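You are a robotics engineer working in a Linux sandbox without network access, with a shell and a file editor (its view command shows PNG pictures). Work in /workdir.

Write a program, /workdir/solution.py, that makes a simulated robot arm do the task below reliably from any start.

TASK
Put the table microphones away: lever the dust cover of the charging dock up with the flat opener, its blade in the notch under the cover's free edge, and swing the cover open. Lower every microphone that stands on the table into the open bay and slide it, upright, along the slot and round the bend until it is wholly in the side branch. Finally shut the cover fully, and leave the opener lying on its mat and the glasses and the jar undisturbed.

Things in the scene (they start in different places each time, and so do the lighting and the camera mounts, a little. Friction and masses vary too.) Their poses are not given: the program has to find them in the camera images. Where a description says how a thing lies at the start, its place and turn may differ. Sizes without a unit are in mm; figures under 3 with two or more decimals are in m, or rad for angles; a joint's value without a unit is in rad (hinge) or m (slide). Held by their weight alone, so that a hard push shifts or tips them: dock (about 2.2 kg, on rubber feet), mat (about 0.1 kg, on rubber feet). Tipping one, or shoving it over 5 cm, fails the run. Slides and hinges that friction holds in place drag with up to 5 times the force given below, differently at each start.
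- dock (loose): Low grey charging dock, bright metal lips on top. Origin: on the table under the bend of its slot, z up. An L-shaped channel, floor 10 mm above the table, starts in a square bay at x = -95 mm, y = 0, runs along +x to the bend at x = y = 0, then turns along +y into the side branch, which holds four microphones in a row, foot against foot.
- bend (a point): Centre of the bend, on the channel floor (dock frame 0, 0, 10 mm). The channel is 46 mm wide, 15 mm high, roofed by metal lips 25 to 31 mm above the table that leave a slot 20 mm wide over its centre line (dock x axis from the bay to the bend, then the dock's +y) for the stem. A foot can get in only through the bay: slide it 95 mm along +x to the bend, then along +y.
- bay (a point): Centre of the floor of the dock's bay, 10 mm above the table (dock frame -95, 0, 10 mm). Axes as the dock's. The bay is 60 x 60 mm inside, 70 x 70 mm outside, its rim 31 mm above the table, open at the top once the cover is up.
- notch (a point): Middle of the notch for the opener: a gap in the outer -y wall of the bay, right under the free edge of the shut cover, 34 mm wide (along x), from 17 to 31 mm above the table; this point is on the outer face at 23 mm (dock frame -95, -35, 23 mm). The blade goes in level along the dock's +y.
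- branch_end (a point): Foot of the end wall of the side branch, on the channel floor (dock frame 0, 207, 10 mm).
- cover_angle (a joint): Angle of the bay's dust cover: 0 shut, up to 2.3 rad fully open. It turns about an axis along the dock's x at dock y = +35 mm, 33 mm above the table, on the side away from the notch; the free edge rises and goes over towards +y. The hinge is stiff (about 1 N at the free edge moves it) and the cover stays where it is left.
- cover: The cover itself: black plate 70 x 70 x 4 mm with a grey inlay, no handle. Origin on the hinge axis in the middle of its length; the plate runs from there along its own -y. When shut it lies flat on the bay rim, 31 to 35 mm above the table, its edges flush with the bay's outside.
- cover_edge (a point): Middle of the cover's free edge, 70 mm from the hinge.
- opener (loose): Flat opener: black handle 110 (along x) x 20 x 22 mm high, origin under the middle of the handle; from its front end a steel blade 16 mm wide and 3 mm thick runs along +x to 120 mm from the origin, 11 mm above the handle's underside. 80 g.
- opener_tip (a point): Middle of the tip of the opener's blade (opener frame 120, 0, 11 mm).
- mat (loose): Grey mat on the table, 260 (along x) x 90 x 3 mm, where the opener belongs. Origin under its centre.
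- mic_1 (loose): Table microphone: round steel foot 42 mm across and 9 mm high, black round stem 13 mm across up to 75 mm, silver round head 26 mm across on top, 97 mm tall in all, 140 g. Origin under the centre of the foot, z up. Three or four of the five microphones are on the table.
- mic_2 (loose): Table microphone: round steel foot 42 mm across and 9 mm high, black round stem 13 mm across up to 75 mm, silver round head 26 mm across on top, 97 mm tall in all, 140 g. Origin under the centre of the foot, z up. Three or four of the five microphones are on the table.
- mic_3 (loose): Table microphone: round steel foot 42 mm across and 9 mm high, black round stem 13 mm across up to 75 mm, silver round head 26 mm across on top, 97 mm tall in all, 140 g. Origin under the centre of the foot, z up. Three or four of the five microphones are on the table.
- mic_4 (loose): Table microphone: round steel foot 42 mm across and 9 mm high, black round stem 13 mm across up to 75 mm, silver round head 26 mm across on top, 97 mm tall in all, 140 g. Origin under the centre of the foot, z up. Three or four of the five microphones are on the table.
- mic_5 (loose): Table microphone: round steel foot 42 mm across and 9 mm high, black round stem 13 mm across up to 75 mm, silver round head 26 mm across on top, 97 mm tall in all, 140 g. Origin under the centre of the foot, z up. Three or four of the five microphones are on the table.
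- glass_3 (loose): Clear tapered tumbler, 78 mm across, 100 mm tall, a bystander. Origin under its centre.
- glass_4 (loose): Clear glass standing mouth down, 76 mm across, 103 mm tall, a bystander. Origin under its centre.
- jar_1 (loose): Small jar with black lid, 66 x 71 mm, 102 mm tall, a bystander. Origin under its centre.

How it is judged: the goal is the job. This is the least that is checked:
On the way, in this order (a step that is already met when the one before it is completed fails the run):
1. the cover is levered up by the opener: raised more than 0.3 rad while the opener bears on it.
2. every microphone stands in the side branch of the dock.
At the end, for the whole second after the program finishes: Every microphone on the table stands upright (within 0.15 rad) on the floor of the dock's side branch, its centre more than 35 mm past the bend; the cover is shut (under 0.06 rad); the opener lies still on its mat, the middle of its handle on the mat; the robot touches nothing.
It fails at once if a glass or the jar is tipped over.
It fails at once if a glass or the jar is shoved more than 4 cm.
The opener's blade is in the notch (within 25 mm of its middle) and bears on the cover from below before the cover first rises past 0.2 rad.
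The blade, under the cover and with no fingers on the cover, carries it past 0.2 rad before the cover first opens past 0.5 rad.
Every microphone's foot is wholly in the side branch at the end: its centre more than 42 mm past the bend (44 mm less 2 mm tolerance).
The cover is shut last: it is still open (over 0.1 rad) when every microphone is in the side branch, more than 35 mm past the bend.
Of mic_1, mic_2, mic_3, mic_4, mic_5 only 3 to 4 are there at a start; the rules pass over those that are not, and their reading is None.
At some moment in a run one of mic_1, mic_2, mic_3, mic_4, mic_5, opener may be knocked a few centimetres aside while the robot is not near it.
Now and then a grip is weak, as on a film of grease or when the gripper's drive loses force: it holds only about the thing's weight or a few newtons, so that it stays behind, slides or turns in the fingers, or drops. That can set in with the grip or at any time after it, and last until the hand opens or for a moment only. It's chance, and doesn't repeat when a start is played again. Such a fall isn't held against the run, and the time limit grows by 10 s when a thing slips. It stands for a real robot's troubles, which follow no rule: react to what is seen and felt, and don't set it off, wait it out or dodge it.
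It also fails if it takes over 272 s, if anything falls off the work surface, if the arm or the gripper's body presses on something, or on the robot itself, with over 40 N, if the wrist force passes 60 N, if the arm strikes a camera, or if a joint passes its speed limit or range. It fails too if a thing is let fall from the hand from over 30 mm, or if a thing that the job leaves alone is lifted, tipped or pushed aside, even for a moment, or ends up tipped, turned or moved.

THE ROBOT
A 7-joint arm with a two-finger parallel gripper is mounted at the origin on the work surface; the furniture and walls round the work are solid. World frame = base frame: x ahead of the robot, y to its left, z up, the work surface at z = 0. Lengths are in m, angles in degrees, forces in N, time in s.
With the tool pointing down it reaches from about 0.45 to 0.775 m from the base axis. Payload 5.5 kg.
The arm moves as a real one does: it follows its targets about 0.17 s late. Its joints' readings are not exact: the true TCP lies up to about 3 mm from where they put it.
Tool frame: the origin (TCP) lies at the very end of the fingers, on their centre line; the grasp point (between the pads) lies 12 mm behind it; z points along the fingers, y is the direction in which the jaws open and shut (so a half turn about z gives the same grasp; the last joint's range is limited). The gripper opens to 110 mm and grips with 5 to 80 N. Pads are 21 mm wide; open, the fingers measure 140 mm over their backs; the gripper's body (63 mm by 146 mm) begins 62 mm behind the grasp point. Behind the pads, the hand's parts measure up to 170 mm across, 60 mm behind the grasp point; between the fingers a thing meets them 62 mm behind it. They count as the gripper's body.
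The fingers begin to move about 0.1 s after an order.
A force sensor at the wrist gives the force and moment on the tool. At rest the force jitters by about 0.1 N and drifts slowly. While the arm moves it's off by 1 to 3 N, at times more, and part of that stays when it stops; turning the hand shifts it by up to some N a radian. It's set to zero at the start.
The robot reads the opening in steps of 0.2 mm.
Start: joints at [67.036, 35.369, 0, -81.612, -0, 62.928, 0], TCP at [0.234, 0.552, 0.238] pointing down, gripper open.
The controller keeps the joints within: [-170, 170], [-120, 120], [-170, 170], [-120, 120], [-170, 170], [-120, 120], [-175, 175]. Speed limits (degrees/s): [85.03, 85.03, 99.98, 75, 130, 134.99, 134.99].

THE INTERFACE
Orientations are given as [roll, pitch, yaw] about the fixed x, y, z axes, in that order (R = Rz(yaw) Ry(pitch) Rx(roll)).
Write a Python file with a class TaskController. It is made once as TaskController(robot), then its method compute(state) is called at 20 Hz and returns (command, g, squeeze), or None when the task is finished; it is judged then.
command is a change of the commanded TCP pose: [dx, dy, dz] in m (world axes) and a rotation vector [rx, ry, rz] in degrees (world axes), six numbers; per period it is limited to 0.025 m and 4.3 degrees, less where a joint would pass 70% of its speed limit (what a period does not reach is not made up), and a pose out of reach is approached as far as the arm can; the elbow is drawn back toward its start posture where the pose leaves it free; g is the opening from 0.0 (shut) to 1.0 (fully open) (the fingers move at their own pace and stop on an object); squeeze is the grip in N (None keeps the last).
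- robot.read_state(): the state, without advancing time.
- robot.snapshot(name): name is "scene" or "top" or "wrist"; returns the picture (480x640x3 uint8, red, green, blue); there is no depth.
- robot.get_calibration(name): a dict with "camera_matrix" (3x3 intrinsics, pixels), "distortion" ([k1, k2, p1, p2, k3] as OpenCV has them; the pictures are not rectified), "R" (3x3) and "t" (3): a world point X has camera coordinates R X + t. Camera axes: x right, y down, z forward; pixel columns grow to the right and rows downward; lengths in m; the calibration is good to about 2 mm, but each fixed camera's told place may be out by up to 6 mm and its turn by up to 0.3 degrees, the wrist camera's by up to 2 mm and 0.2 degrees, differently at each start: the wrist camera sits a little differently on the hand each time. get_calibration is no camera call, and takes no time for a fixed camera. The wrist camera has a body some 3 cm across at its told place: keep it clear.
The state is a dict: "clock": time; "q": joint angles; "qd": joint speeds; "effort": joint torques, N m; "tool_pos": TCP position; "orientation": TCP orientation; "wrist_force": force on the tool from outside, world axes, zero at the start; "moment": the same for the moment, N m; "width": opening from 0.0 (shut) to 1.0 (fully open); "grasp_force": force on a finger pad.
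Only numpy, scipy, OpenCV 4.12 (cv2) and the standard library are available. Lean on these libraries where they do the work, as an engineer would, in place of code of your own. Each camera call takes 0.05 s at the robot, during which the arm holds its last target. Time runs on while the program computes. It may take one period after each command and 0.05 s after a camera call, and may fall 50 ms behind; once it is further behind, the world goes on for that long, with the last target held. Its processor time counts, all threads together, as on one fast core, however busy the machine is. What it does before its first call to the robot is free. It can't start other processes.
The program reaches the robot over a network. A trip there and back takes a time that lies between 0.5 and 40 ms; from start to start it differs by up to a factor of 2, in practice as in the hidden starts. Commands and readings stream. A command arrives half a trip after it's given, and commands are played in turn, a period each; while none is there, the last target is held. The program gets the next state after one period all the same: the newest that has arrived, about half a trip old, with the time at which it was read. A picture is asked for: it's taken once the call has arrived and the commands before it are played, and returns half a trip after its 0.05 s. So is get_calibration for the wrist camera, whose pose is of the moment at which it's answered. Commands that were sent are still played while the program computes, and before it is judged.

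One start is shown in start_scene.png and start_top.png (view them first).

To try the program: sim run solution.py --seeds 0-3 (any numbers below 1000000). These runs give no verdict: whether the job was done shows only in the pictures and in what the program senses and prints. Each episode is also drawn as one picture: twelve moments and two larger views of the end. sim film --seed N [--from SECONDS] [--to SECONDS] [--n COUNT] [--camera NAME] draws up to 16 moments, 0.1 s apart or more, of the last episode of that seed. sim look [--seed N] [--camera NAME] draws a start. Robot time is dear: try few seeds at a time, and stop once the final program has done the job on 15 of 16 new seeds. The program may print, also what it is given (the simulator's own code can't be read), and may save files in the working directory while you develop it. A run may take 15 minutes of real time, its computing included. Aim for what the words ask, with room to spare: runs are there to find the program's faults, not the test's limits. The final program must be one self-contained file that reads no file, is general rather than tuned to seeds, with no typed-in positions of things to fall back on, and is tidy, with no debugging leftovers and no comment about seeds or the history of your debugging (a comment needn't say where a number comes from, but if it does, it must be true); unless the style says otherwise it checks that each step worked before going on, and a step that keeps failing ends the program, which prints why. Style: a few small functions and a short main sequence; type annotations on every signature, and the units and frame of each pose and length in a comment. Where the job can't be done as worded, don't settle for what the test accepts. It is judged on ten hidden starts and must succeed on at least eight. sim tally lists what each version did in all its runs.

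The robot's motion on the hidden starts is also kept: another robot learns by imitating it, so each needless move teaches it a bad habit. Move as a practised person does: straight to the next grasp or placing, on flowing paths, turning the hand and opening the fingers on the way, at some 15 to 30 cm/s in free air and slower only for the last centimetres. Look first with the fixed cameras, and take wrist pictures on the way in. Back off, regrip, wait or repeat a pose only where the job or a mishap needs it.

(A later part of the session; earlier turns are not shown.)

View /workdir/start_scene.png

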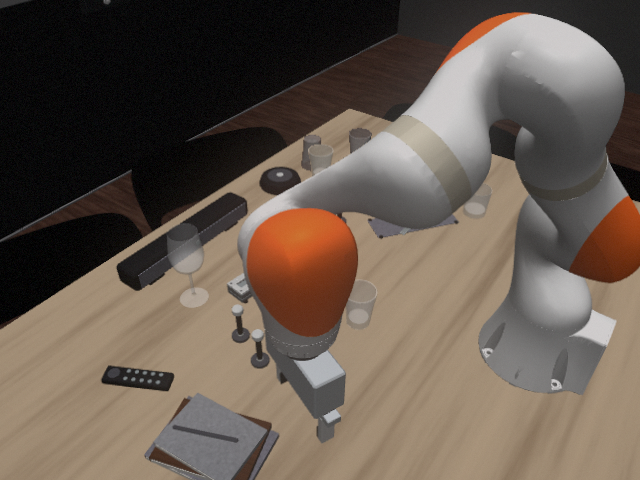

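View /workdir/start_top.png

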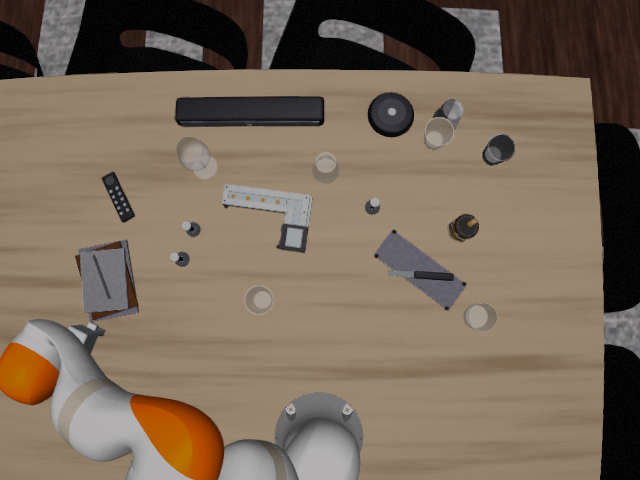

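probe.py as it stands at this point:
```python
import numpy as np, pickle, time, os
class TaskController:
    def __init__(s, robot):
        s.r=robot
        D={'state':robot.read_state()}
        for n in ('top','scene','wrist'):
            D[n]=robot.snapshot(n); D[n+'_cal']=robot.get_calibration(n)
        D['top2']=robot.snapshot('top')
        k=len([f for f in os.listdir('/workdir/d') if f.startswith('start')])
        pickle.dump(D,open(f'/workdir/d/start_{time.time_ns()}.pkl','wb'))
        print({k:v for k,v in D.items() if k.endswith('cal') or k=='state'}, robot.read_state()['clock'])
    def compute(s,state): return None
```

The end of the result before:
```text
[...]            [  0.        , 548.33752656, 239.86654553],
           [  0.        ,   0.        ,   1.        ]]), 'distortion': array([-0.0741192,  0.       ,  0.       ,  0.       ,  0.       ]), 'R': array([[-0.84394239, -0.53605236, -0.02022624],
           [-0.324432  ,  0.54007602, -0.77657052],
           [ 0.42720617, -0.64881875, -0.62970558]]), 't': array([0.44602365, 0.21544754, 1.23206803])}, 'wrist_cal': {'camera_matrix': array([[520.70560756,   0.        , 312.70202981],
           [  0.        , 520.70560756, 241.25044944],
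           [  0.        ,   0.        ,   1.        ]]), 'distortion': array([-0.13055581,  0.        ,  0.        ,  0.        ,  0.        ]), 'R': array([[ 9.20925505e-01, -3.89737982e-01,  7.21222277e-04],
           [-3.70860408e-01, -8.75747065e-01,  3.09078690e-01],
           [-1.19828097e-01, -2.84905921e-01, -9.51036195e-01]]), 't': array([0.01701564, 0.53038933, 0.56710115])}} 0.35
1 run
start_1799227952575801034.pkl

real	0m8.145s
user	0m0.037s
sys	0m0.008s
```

```bash
cd /workdir; cat > a.py <<E
import pickle,glob,numpy as np,cv2
from scipy.spatial.transform import Rotation as Ro
np.set_printoptions(precision=4,suppress=True)
D=pickle.load(open(sorted(glob.glob('d/start*'))[0],'rb'))
for n in ('top','scene','wrist'):
    c=D[n+'_cal']; print(n,-c['R'].T@c['t'])
s=D['state'];Rt=Ro.from_euler('xyz',s['orientation'],degrees=True).as_matrix()
c=D['wrist_cal']
print(Rt); print(Rt.T@(-c['R'].T@c['t']-s['tool_pos'])); print(Rt.T@c['R'].T)
c=D['top_cal']
xs=np.arange(0.95,0.2,-0.0008);ys=np.arange(0.65,-0.65,-0.0008)
X,Y=np.meshgrid(xs,ys,indexing='ij')
P=np.stack([X,Y,0*X],-1).reshape(-1,3)
uv=cv2.projectPoints(P,cv2.Rodrigues(c['R'])[0],c['t'],c['camera_matrix'],c['distortion'])[0].reshape(*X.shape,2).astype('f4')
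o=cv2.remap(D['top'][...,::-1],uv,None,cv2.INTER_CUBIC)
for x in np.arange(.3,.95,.1): cv2.putText(o,'%.1f'%x,(0,int((.95-x)/.0008)),0,.5,(0,0,255)); cv2.line(o,(0,int((.95-x)/.0008)),(2000,int((.95-x)/.0008)),(0,0,255))
for y in np.arange(-.6,.65,.1): cv2.putText(o,'%.1f'%y,(int((.65-y)/.0008),20),0,.5,(0,0,255));cv2.line(o,(int((.65-y)/.0008),0),(int((.65-y)/.0008),2000),(0,0,255))
cv2.imwrite('m.png',o)
print((D['top'].astype(float)-D['top2']).std())
E
python3 a.py
```

View /workdir/m.png

```text
top [0.392  0.0224 1.5882]
scene [-0.08    0.9221  0.9522]
wrist [0.249  0.6327 0.3754]
[[-0.3902 -0.9207  0.0006]
 [-0.9207  0.3902  0.0015]
 [-0.0016  0.     -1.    ]]
[-0.0799  0.0176 -0.1378]
[[-0.0005  0.9505  0.3106]
 [-1.     -0.0002 -0.0008]
 [-0.0007 -0.3106  0.9505]]
2.1530392400290483
```

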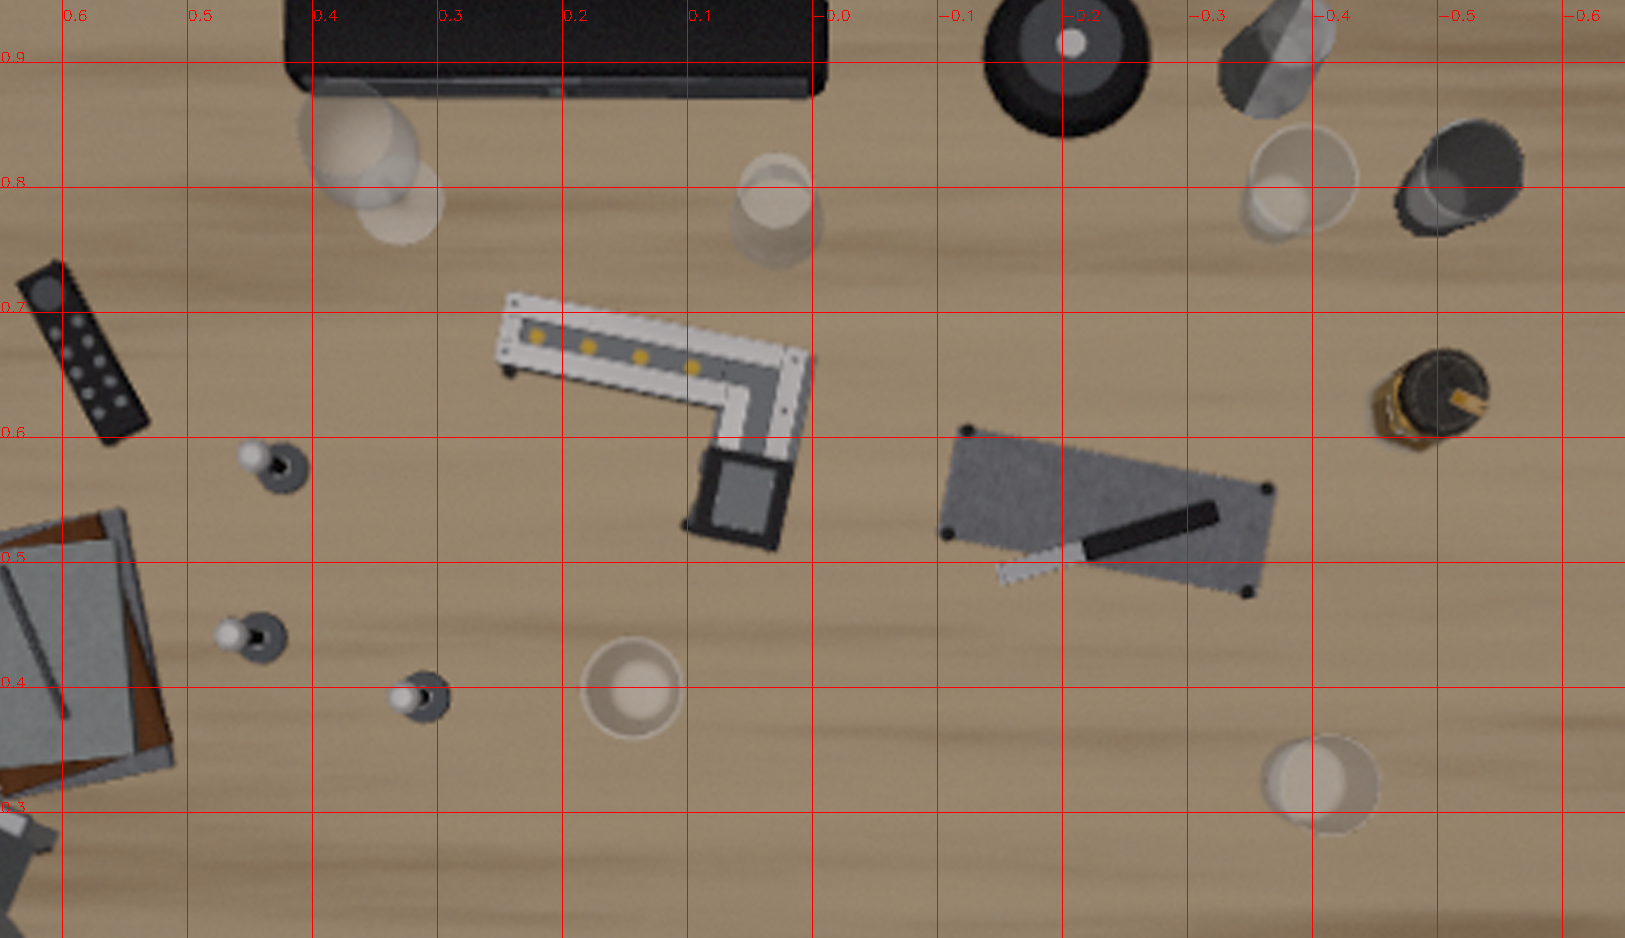

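```bash
cd /workdir; cat > probe2.py <<E
import numpy as np, pickle, time, os
from scipy.spatial.transform import Rotation as Ro
class TaskController:
    def __init__(s, robot):
        s.r=robot; s.st=robot.read_state(); s.p=s.st['tool_pos'].copy(); s.yaw=s.st['orientation'][2]
        s.g=1.;s.sq=20;s.log=[];s.pics=[];s.gen=s.main()
    def snap(s,tag,cam='wrist',cal=True):
        a=s.r.read_state(); im=s.r.snapshot(cam); b=s.r.read_state(); c=s.r.get_calibration(cam) if cal else None; d=s.r.read_state()
        s.pics.append(dict(tag=tag,cam=cam,im=im,a=a,b=b,cal=c,d=d))
    def go(s,p,yaw,T,snaps=()):
        p0,y0=s.p.copy(),s.yaw;n=int(T*20)
        for i in range(1,n+1):
            u=i/n;u=u*u*(3-2*u);q=p0+(np.array(p)-p0)*u;y=y0+(yaw-y0)*u
            d=np.r_[q-s.p,0,0,y-s.yaw];s.p,s.yaw=q,y
            yield d
            if i in snaps: s.snap('mv')
    def wait(s,T):
        for i in range(int(T*20)): yield np.zeros(6)
    def main(s):
        s.snap('start')
        yield from s.go([.56,.08,.24],-100,3.5,(45,55)); yield from s.wait(.6); s.snap('dock_hi')
        yield from s.go([.56,-.02,.17],-100,1,(10,)); yield from s.wait(.6); s.snap('dock_mid');s.snap('top','top');s.snap('scene','scene')
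        yield from s.go([.55,.04,.10],-100,1,(10,)); yield from s.wait(.6); s.snap('dock_low')
        s.g=.45
        yield from s.go([.52,-.25,.14],-75,2); yield from s.wait(.6); s.snap('opener')
        yield from s.go([.52,-.25,.06],-75,1); yield from s.wait(.6); s.snap('opener_lo')
        yield from s.go([.52,-.2,.17],-75,1)
        yield from s.go([.573,.423,.17],-100,4); yield from s.wait(.6); s.snap('mic')
        yield from s.go([.573,.423,.11],-100,.8); yield from s.wait(.6); s.snap('mic_lo')
        s.g=0
        yield from s.wait(1.2); s.snap('shut')
        pickle.dump((s.log,s.pics),open('/workdir/d/p2.pkl','wb'))
    def compute(s,st):
        s.st=st; s.log.append((st,s.p.copy(),s.yaw,s.g))
        d=next(s.gen,None)
        return None if d is None else (d,s.g,s.sq)
E
time sim run probe2.py --seeds 0; cat > a.py <<E
import pickle,glob,numpy as np,cv2
from scipy.spatial.transform import Rotation as Ro
np.set_printoptions(precision=4,suppress=True,linewidth=200)
log,pics=pickle.load(open('d/p2.pkl','rb'))
for p in pics:
    s=p['d'];Rt=Ro.from_euler('xyz',s['orientation'],degrees=True).as_matrix();c=p['cal']
    print(p['tag'],p['a']['clock'],p['b']['clock'],s['clock'],s['tool_pos'],s['orientation'],Rt.T@(-c['R'].T@c['t']-s['tool_pos']),Ro.from_matrix(Rt.T@c['R'].T).as_euler('xyz',degrees=True))
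for st,p,y,g in log[::4]: print('%.3f'%st['clock'],p,(st['tool_pos']-p)*1000,st['wrist_force'].round(1),round(st['width'],3),round(st['grasp_force'],1))
I=[p['im'][...,::-1] for p in pics if p['tag'] not in('mv','start')]
I+=[I[0]*0]*2
cv2.imwrite('m.png',np.vstack([np.hstack(I[i:i+3]) for i in (0,3,6,9)]))
E
python3 a.py
```

View /workdir/m.png

```text
seed 0: ran (22.67 s)
  peaks (forces smoothed over 0.04 s; joint_speed as a share of its limit): {'wrist_N': 3.19, 'joint_speed': 0.31}
seed 0 drawn, picture: /workdir/pics/film_2_0.png
1 run
start 0.0 0.0667 0.1 [0.2341 0.5525 0.2375] [-180.        0.0913 -112.9639] [-0.0799  0.0176 -0.1378] [-18.095    0.0412 -90.0258]
mv 2.35 2.4333 2.4667 [0.455  0.2329 0.2392] [-179.9953    0.0894 -104.2073] [-0.0799  0.0176 -0.1378] [-18.0949   0.0413 -90.0259]
mv 2.9667 3.05 3.0833 [0.5138 0.1474 0.2397] [-179.9946    0.0886 -101.8626] [-0.0799  0.0176 -0.1378] [-18.0949   0.0412 -90.0258]
dock_hi 4.4333 4.5167 4.55 [0.56 0.08 0.24] [-179.9995    0.0914  -99.9999] [-0.0799  0.0176 -0.1378] [-18.0951   0.0412 -90.0258]
mv 5.05 5.1333 5.1667 [0.5602 0.0412 0.2128] [-179.9994    0.0909  -99.9982] [-0.0799  0.0176 -0.1378] [-18.0949   0.0413 -90.026 ]
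dock_mid 6.2667 6.35 6.3833 [ 0.56 -0.02  0.17] [ 180.        0.0911 -100.    ] [-0.0799  0.0176 -0.1378] [-18.0949   0.0413 -90.0258]
top 6.3833 6.4667 6.4667 [ 0.56 -0.02  0.17] [179.9999   0.0912 -99.9999] [-0.0148  0.1728 -1.4181] [  6.5444   0.1843 -10.1522]
scene 6.4667 6.55 6.55 [ 0.56 -0.02  0.17] [-179.9998    0.0903 -100.0016] [-0.8179  0.7939 -0.7809] [51.0286 -1.0979 47.5744]
mv 7.05 7.1333 7.1667 [0.5562 0.0033 0.1428] [-179.9996    0.0909 -100.0009] [-0.0799  0.0176 -0.1378] [-18.0948   0.0415 -90.0258]
dock_low 8.2667 8.35 8.3833 [0.55 0.04 0.1 ] [179.9999   0.0912 -99.9996] [-0.0799  0.0176 -0.1378] [-18.095    0.0414 -90.0256]
opener 10.9833 11.0667 11.0917 [ 0.52 -0.25  0.14] [-179.9995    0.091   -75.    ] [-0.0799  0.0176 -0.1378] [-18.095    0.0412 -90.0257]
opener_lo 12.6917 12.775 12.8083 [ 0.52 -0.25  0.06] [180.       0.0913 -75.    ] [-0.0799  0.0176 -0.1378] [-18.0949   0.0414 -90.0259]
mic 18.4083 18.4917 18.525 [0.573 0.423 0.17 ] [-179.9998    0.0913  -99.9997] [-0.0799  0.0176 -0.1378] [-18.0949   0.0412 -90.0257]
mic_lo 19.925 20.0083 20.0417 [0.573 0.423 0.11 ] [-179.9998    0.0912  -99.9998] [-0.0799  0.0176 -0.1378] [-18.095    0.0412 -90.0256]
shut 21.2417 21.325 21.3583 [0.573 0.423 0.11 ] [-179.9999    0.0914  -99.9999] [-0.0799  0.0176 -0.1378] [-18.095    0.0413 -90.0258]
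0.000 [0.2341 0.5525 0.2375] [0. 0. 0.] [0. 0. 0.] 1.0 0.0
0.300 [0.2372 0.548  0.2375] [-2.8608  4.143  -0.0253] [-0.5  0.1  0.1] 1.0 0.0
0.500 [0.2459 0.5354 0.2376] [-8.0793 11.6421 -0.097 ] [-0.5  0.6  0. ] 1.0 0.0
0.700 [0.2595 0.5156 0.2377] [-12.812   18.6323  -0.1045] [-1.1  0.6 -0.1] 1.0 0.0
0.900 [0.2774 0.4897 0.2378] [-16.8451  24.6194  -0.121 ] [-0.8  0.3 -0.3] 1.0 0.0
1.100 [0.2987 0.4588 0.238 ] [-20.1628  29.5854  -0.1348] [-0.5  0.5 -0.3] 1.0 0.0
1.300 [0.3228 0.4239 0.2382] [-22.7772  33.5258  -0.1482] [-1.6  0.4 -0.3] 1.0 0.0
1.500 [0.3488 0.3862 0.2384] [-24.7043  36.4402  -0.1634] [-0.5  1.4 -0.1] 1.0 0.0
1.700 [0.3762 0.3465 0.2386] [-25.9456  38.3364  -0.1775] [-0.9  0.3 -0.1] 1.0 0.0
1.900 [0.404  0.3061 0.2388] [-26.5117  39.2104  -0.1866] [-0.4 -0.1 -0.1] 1.0 0.0
2.100 [0.4317 0.266  0.239 ] [-26.3923  39.0655  -0.1879] [-1.2  0.2  0.5] 1.0 0.0
2.300 [0.4585 0.2271 0.2392] [-25.599   37.8806  -0.187 ] [-1.1  1.1  0.5] 1.0 0.0
2.617 [0.4837 0.1907 0.2394] [-18.8982  27.6042  -0.1535] [-2.7  2.4 -0.2] 1.0 0.0
2.817 [0.5064 0.1577 0.2396] [-21.5853  31.808   -0.1471] [-1.1  0.6  0. ] 1.0 0.0
3.133 [0.5261 0.1291 0.2397] [-8.7783 12.9478 -0.0656] [-0.  -2.2 -0.1] 1.0 0.0
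3.333 [0.5419 0.1062 0.2399] [-14.3575  21.0593  -0.0918] [-1.5  0.4 -0.5] 1.0 0.0
3.533 [0.5532 0.0898 0.2399] [-11.0583  16.2253  -0.0745] [-0.9  0.2 -0.9] 1.0 0.0
3.733 [0.5592 0.0811 0.24  ] [-6.1168  8.9427 -0.0496] [-1.3 -0.1 -0.3] 1.0 0.0
3.933 [0.56 0.08 0.24] [-1.201   1.7174 -0.0227] [-1.8  0.2 -0.4] 1.0 0.0
4.133 [0.56 0.08 0.24] [-0.092   0.1165 -0.0076] [-1.6  0.1  0. ] 1.0 0.0
4.333 [0.56 0.08 0.24] [-0.0046  0.0064 -0.0011] [-1.6  0.6 -0.1] 1.0 0.0
4.650 [0.56   0.0772 0.238 ] [0.0061 2.79   1.9553] [-1.5  0.7 -0.1] 1.0 0.0
4.850 [0.56   0.0584 0.2249] [ 0.071  17.0553 11.8974] [-1.5  0.7  0.3] 1.0 0.0
5.050 [0.56  0.03  0.205] [ 0.1663 26.6421 18.6099] [-1.6  0.6  0.1] 1.0 0.0
5.367 [0.56   0.0016 0.1851] [ 0.1668 24.1958 16.8876] [-1.8  1.6  1.1] 1.0 0.0
5.567 [ 0.56   -0.0172  0.172 ] [ 0.1633 18.4679 12.9257] [-2.  -0.7  0. ] 1.0 0.0
5.767 [ 0.56 -0.02  0.17] [-0.0244  3.9097  2.7707] [-1.5 -0.9 -0.8] 1.0 0.0
5.967 [ 0.56 -0.02  0.17] [-0.0221  0.2749  0.2008] [-1.4 -0.1  0.1] 1.0 0.0
6.167 [ 0.56 -0.02  0.17] [-0.0025  0.018   0.0133] [-1.6  0.4 -0.1] 1.0 0.0
6.650 [ 0.5597 -0.0183  0.168 ] [ 0.2791 -1.6908  1.9544] [-1.5  0.4 -0.2] 1.0 0.0
6.850 [ 0.5578 -0.007   0.1549] [  1.7761 -10.2354  11.9011] [-1.  -0.3  0.9] 1.0 0.0
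7.050 [0.555 0.01  0.135] [  2.7797 -15.9907  18.6087] [-1.6 -0.6  0.9] 1.0 0.0
7.367 [0.5522 0.027  0.1151] [  2.5518 -14.5221  16.8837] [-1.2 -0.4  1. ] 1.0 0.0
7.567 [0.5503 0.0383 0.102 ] [  1.9186 -11.0558  12.9059] [-1.4  0.7 -0.7] 1.0 0.0
7.767 [0.55 0.04 0.1 ] [ 0.3446 -2.3457  2.7695] [-1.7  1.1 -0.8] 1.0 0.0
7.967 [0.55 0.04 0.1 ] [ 0.005  -0.1685  0.2013] [-1.6  0.1 -0.1] 1.0 0.0
8.167 [0.55 0.04 0.1 ] [-0.0001 -0.0163  0.0138] [-1.5  0.2  0. ] 1.0 0.0
8.483 [0.5498 0.0379 0.1003] [ 0.2179  2.0934 -0.2897] [-1.4  0.3  0.1] 1.0 0.0
8.683 [0.5482 0.0224 0.1024] [ 1.4452 14.1263 -1.9452] [-1.6  0.8 -0.6] 0.549 0.0
8.883 [ 0.5453 -0.0053  0.1063] [ 2.7141 25.8952 -3.5687] [-1.9  1.1 -0.6] 0.451 0.0
9.083 [ 0.5415 -0.0417  0.1113] [ 3.7139 34.5135 -4.7581] [-2.9  0.2  0.4] 0.451 0.0
9.283 [ 0.5372 -0.0833  0.117 ] [ 4.362  39.7951 -5.4878] [-2.1  0.2 -0.2] 0.451 0.0
9.483 [ 0.5328 -0.1267  0.123 ] [ 4.6314 41.7293 -5.7585] [-3.1  0.2  0.4] 0.451 0.0
9.683 [ 0.5285 -0.1683  0.1287] [ 4.5073 40.3021 -5.564 ] [-2.6 -0.3  0.1] 0.451 0.0
9.883 [ 0.5247 -0.2047  0.1338] [ 3.978  35.5066 -4.9063] [-4.2 -0.8 -0.1] 0.451 0.0
10.083 [ 0.5218 -0.2324  0.1376] [ 3.0512 27.3295 -3.7809] [-3.8 -0.1  0.1] 0.451 0.0
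10.283 [ 0.5202 -0.2479  0.1397] [ 1.7447 15.7759 -2.1904] [-4.6 -1.4 -0. ] 0.451 0.0
10.483 [ 0.52 -0.25  0.14] [ 0.3244  3.0771 -0.4465] [-4.1 -1.1  0.1] 0.451 0.0
10.683 [ 0.52 -0.25  0.14] [ 0.0427  0.2693 -0.0381] [-4.  -0.6  0.2] 0.451 0.0
10.883 [ 0.52 -0.25  0.14] [ 0.0017  0.0148 -0.0052] [-4.3 -0.4  0.4] 0.451 0.0
11.192 [ 0.52   -0.25    0.1378] [ 0.0069 -0.002   2.2358] [-4.4 -0.3  0.2] 0.451 0.0
11.392 [ 0.52   -0.25    0.1227] [ 0.0834 -0.0438 13.6094] [-4.4 -0.5  0.8] 0.451 0.0
11.592 [ 0.52 -0.25  0.1 ] [ 0.1096 -0.0522 21.2911] [-4.6 -0.2  0.8] 0.451 0.0
11.792 [ 0.52   -0.25    0.0773] [ 0.0731 -0.0303 21.7701] [-4.5 -0.8  0. ] 0.451 0.0
11.992 [ 0.52   -0.25    0.0622] [ 0.0393 -0.0133 14.9544] [-4.2 -0.5 -0.7] 0.451 0.0
12.192 [ 0.52 -0.25  0.06] [-0.0715  0.0372  3.1758] [-4.3 -0.7 -1.1] 0.451 0.0
12.392 [ 0.52 -0.25  0.06] [-0.0283  0.0147  0.2274] [-4.6 -0.3  0.1] 0.451 0.0
12.592 [ 0.52 -0.25  0.06] [-0.0028 -0.0003  0.015 ] [-4.5 -0.2  0. ] 0.451 0.0
12.908 [ 0.52   -0.2486  0.0631] [-0.004  -1.3954 -3.0739] [-4.4 -0.4 -0. ] 0.451 0.0
13.108 [ 0.52   -0.2392  0.0838] [ -0.1175  -8.4779 -18.7127] [-4.4 -0.7 -1.2] 0.451 0.0
13.308 [ 0.52  -0.225  0.115] [ -0.0026 -13.3169 -29.25  ] [-4.3 -0.9 -1.1] 0.451 0.0
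13.508 [ 0.52   -0.2108  0.1462] [  0.1614 -13.6894 -29.9458] [-4.6  0.1 -0.3] 0.451 0.0
13.708 [ 0.52   -0.2014  0.1669] [  0.2193  -9.3954 -20.4925] [-4.7 -0.3  0.3] 0.451 0.0
13.908 [ 0.5201 -0.1989  0.17  ] [ 0.094  -3.1851 -4.3546] [-4.6 -0.4  1.2] 0.451 0.0
14.108 [ 0.5208 -0.19    0.17  ] [-0.6425 -8.2114 -0.3159] [-4.4 -0.8  0.4] 0.451 0.0
14.308 [ 0.5223 -0.1732  0.17  ] [ -1.3209 -15.6861  -0.0284] [-4.5 -0.7  0.2] 0.451 0.0
14.508 [ 0.5243 -0.1494  0.17  ] [ -1.8649 -22.5045  -0.0057] [-4.2 -0.9  0.8] 0.451 0.0
14.708 [ 0.5268 -0.1196  0.17  ] [ -2.3093 -28.437    0.0011] [-4.5 -0.9  0.1] 0.451 0.0
14.908 [ 0.5298 -0.0846  0.17  ] [ -2.6772 -33.4786   0.004 ] [-4.8 -1.5 -0.8] 0.451 0.0
15.108 [ 0.5332 -0.0454  0.17  ] [ -2.9662 -37.6165   0.0057] [-4.3 -0.2  0.6] 0.451 0.0
15.308 [ 0.5368 -0.0029  0.17  ] [ -3.1899 -40.8627   0.0057] [-4.5 -0.5 -0.6] 0.451 0.0
15.508 [0.5406 0.0419 0.17  ] [ -3.3421 -43.2175   0.0087] [-3.4 -0.6 -0.1] 0.451 0.0
15.708 [0.5445 0.0882 0.17  ] [ -3.4255 -44.6668   0.0119] [-2.4 -0.4  0.8] 0.451 0.0
15.908 [0.5485 0.1348 0.17  ] [ -3.4449 -45.2125   0.0156] [-2.5  0.6 -0.8] 0.451 0.0
16.108 [0.5524 0.1811 0.17  ] [ -3.3989 -44.8434   0.0217] [-2.8 -0.1  0.7] 0.451 0.0
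16.308 [0.5562 0.2259 0.17  ] [ -3.2906 -43.5581   0.0266] [-2.8 -0.7  0.1] 0.451 0.0
16.508 [0.5598 0.2684 0.17  ] [ -3.129  -41.3521   0.0038] [-2.2  0.8  0.4] 0.451 0.0
16.708 [0.5632 0.3076 0.17  ] [ -2.8908 -38.2248   0.0313] [-2.5  1.1 -0.2] 0.451 0.0
16.908 [0.5662 0.3426 0.17  ] [ -2.5962 -34.194    0.0302] [-1.7  0.1 -0.4] 0.451 0.0
17.108 [0.5687 0.3724 0.17  ] [ -2.2415 -29.2559   0.0226] [-2.   0.7  1.3] 0.451 0.0
17.308 [0.5707 0.3962 0.17  ] [ -1.8192 -23.4218   0.0161] [-2.8  0.4 -0.1] 0.451 0.0
17.508 [0.5722 0.413  0.17  ] [ -1.3254 -16.698   -0.0015] [-1.6  0.6 -0.9] 0.451 0.0
17.708 [0.5729 0.4219 0.17  ] [-0.7478 -9.0844 -0.0177] [-2.3  0.8 -0.1] 0.451 0.0
17.908 [0.573 0.423 0.17 ] [-0.1946 -1.73   -0.032 ] [-1.4  0.9 -0.4] 0.451 0.0
18.108 [0.573 0.423 0.17 ] [-0.0185 -0.136  -0.0138] [-1.3  0.3  0.1] 0.451 0.0
18.308 [0.573 0.423 0.17 ] [-0.0021 -0.0135 -0.0031] [-1.5 -0.   0.2] 0.451 0.0
18.625 [0.573  0.423  0.1674] [ 0.012  -0.0093  2.5733] [-1.5  0.1 -0.1] 0.451 0.0
18.825 [0.573 0.423 0.151] [ 0.0808  0.0557 14.8533] [-1.8  1.   0.8] 0.451 0.0
19.025 [0.573 0.423 0.129] [ 0.0855  0.0555 20.7238] [-1.6 -0.   0.3] 0.451 0.0
19.225 [0.573  0.423  0.1126] [ 0.0301  0.0199 16.0262] [-2.   0.5  0.2] 0.451 0.0
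19.425 [0.573 0.423 0.11 ] [-0.069  -0.0506  3.5087] [-1.5  0.4 -1.1] 0.451 0.0
19.625 [0.573 0.423 0.11 ] [-0.0288 -0.0209  0.2426] [-1.2  0.7  0.1] 0.451 0.0
19.825 [0.573 0.423 0.11 ] [-0.0004 -0.0031  0.0187] [-1.5  0.5  0.3] 0.451 0.0
20.142 [0.573 0.423 0.11 ] [ 0.0217 -0.0301  0.0006] [-1.5  0.4  0.4] 0.451 0.0
20.342 [0.573 0.423 0.11 ] [-0.0006 -0.0019 -0.0005] [-1.3  0.4  0.3] 0.055 0.0
20.542 [0.573 0.423 0.11 ] [ 0.0004 -0.0009  0.0013] [-1.4  0.4  0.4] 0.004 0.0
20.742 [0.573 0.423 0.11 ] [ 0.0014 -0.0034 -0.0002] [-1.4  0.4  0.2] 0.004 0.0
20.942 [0.573 0.423 0.11 ] [-0.0022 -0.0029 -0.0012] [-1.4  0.4  0.3] 0.004 0.0
21.142 [0.573 0.423 0.11 ] [-0.0012 -0.0032 -0.0021] [-1.5  0.5  0.4] 0.004 0.0

real	0m54.897s
user	0m0.053s
sys	0m0.032s
```

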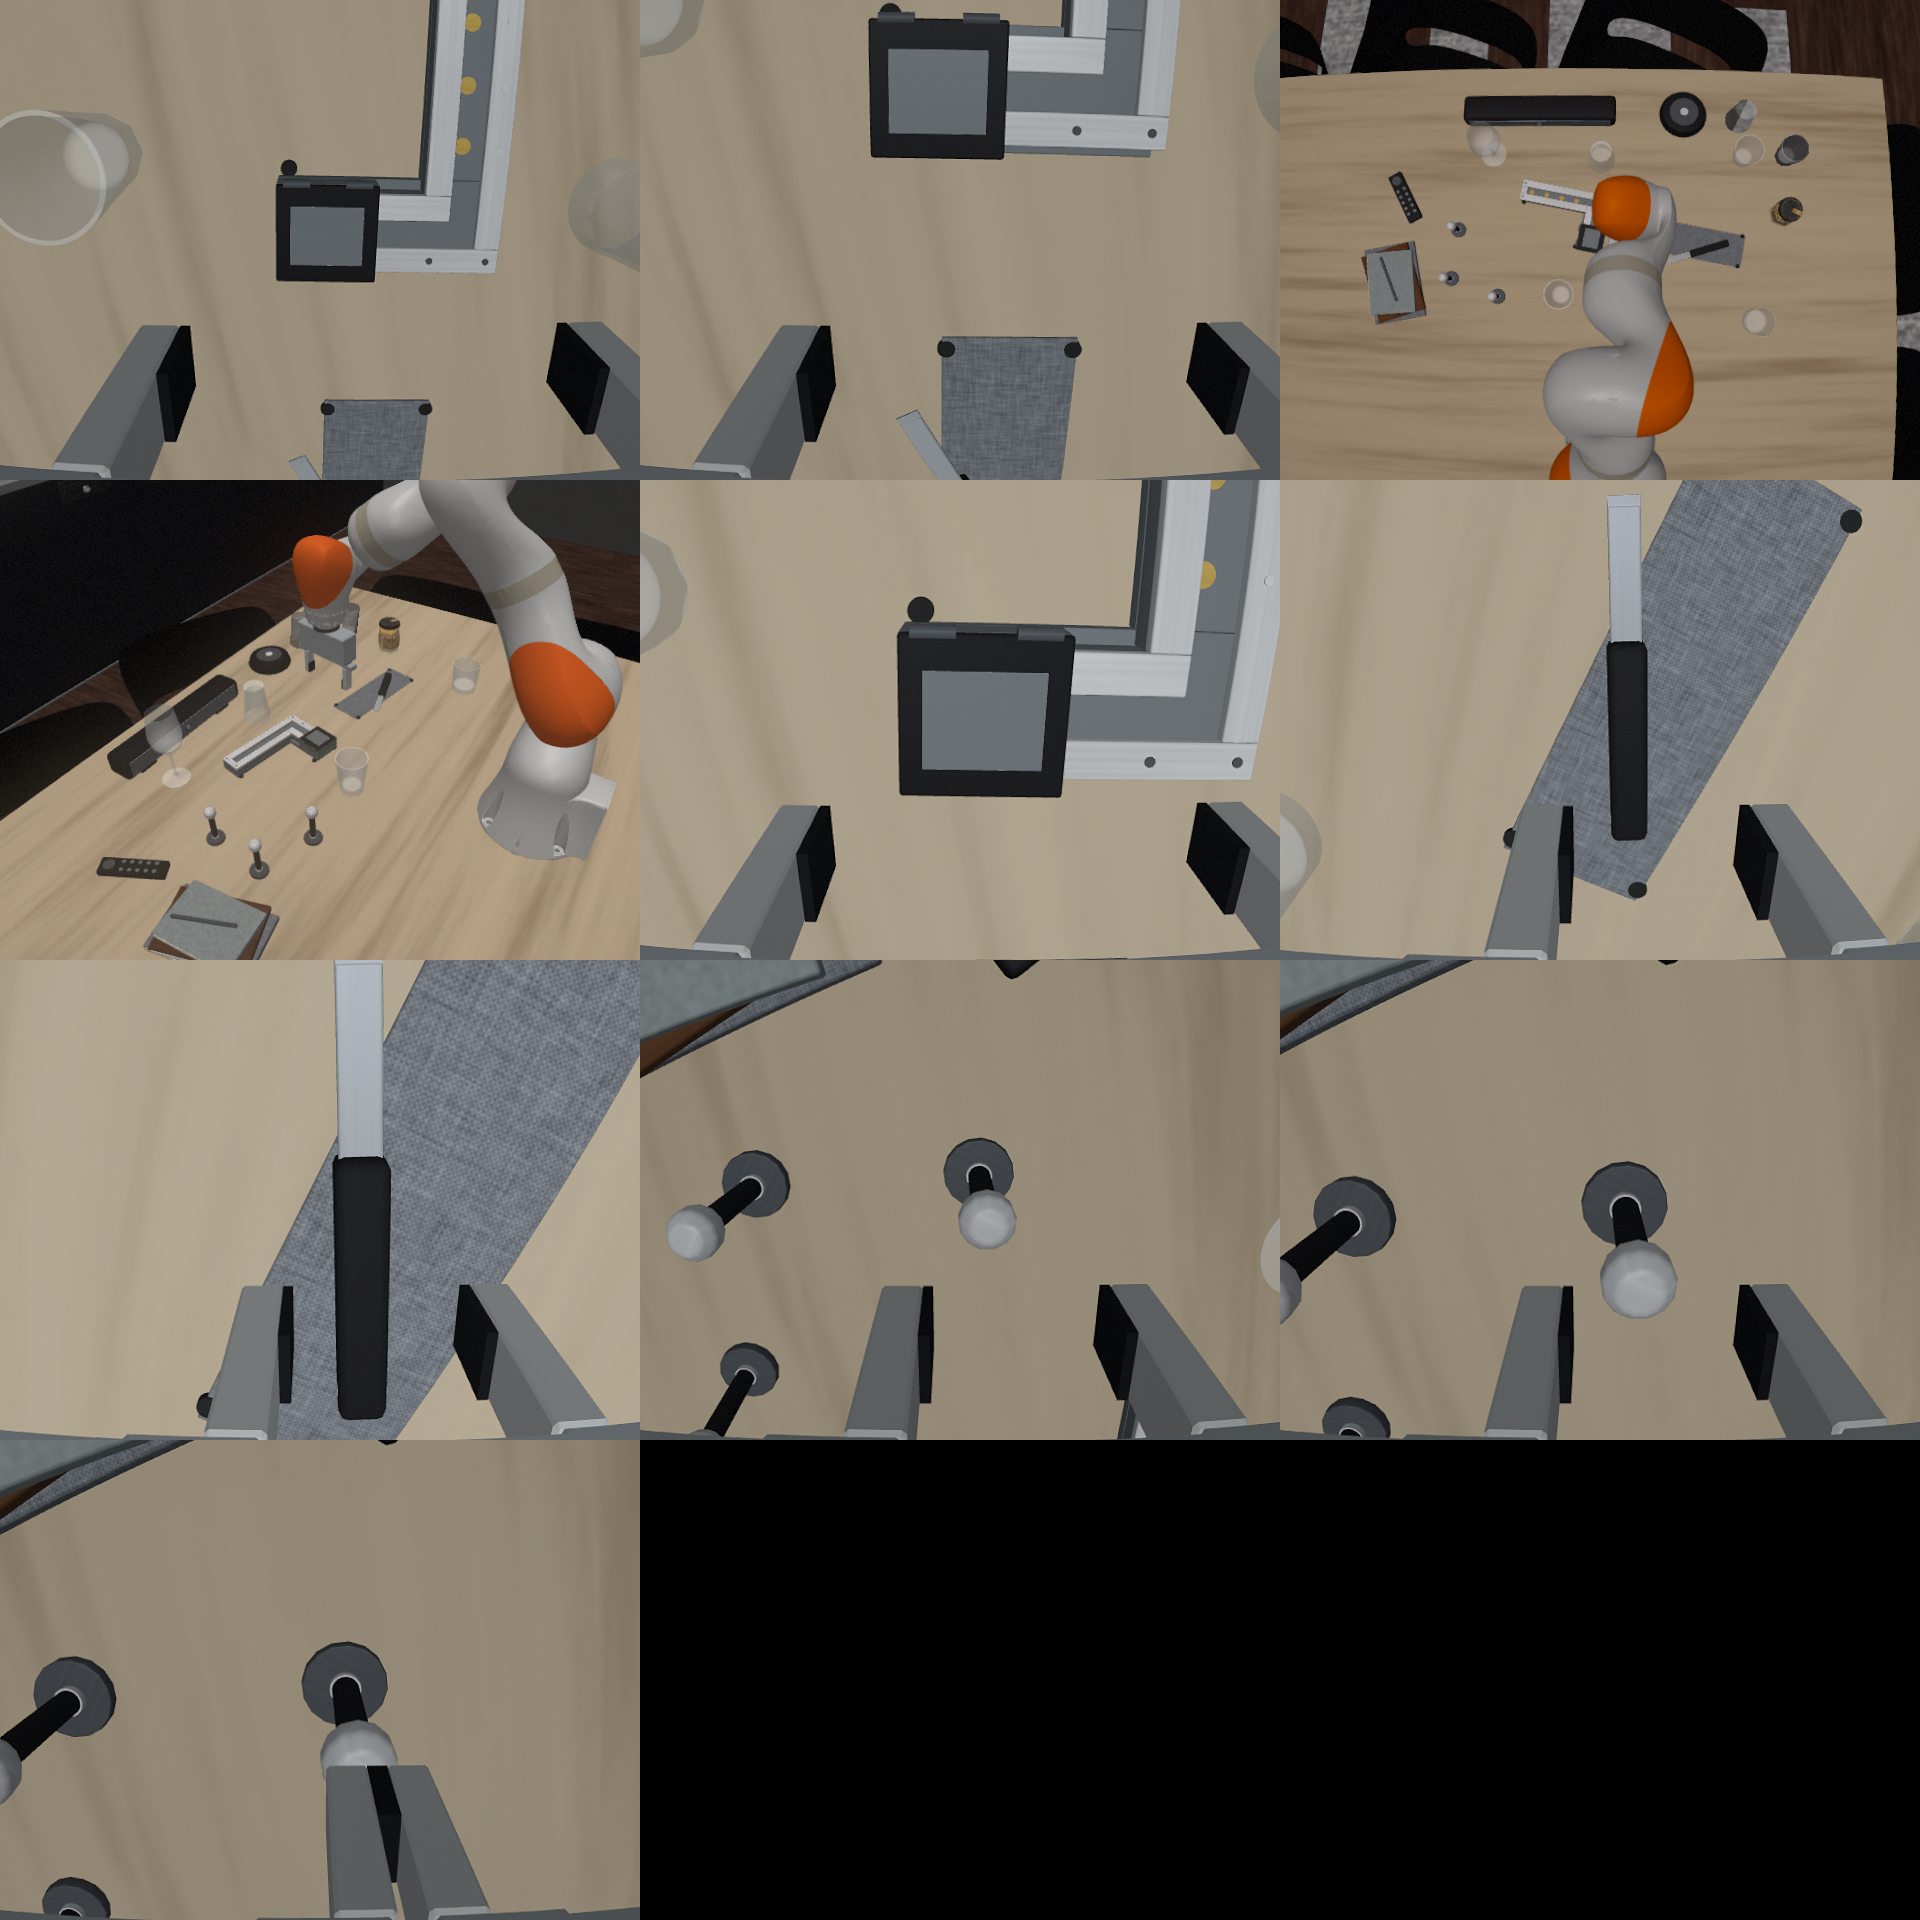

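```bash
cd /workdir; sed -i '/print(/d' probe.py; sim run probe.py --seeds 1-15 | grep -c ran; cat > a.py <<E
import pickle,glob,numpy as np,cv2
log,pics=pickle.load(open('d/p2.pkl','rb'))
def rect(p,z,o,yaw,xr,yr,res):
    c=p['cal'];cs,sn=np.cos(yaw),np.sin(yaw)
    A=np.array([[cs*res,sn*res,o[0]+cs*xr[0]-sn*yr[1]],[sn*res,-cs*res,o[1]+sn*xr[0]+cs*yr[1]],[0,0,z]])
    H=c['R']@A;H[:,2]+=c['t']
    m=cv2.initUndistortRectifyMap(c['camera_matrix'],c['distortion'],np.linalg.inv(H),np.eye(3),(int((xr[1]-xr[0])/res),int((yr[1]-yr[0])/res)),cv2.CV_32FC1)
    im=cv2.remap(p['im'][...,::-1],*m,cv2.INTER_CUBIC)
    for x in np.arange(xr[0],xr[1],.01):
        for y in np.arange(yr[0],yr[1],.01): cv2.circle(im,(round((x-xr[0])/res),round((yr[1]-y)/res)),2 if abs(x)<1e-6 or abs(y)<1e-6 else 1,(0,0,255),-1)
    return im
P={p['tag']:p for p in pics}
cv2.imwrite('m.png',np.hstack([rect(P[t],.031,(.643,.037),np.radians(-11),(-.15,.05),(-.05,.2),.0002) for t in('dock_hi','dock_low')]))
E
python3 a.py
```

View /workdir/m.png

```text
15
```

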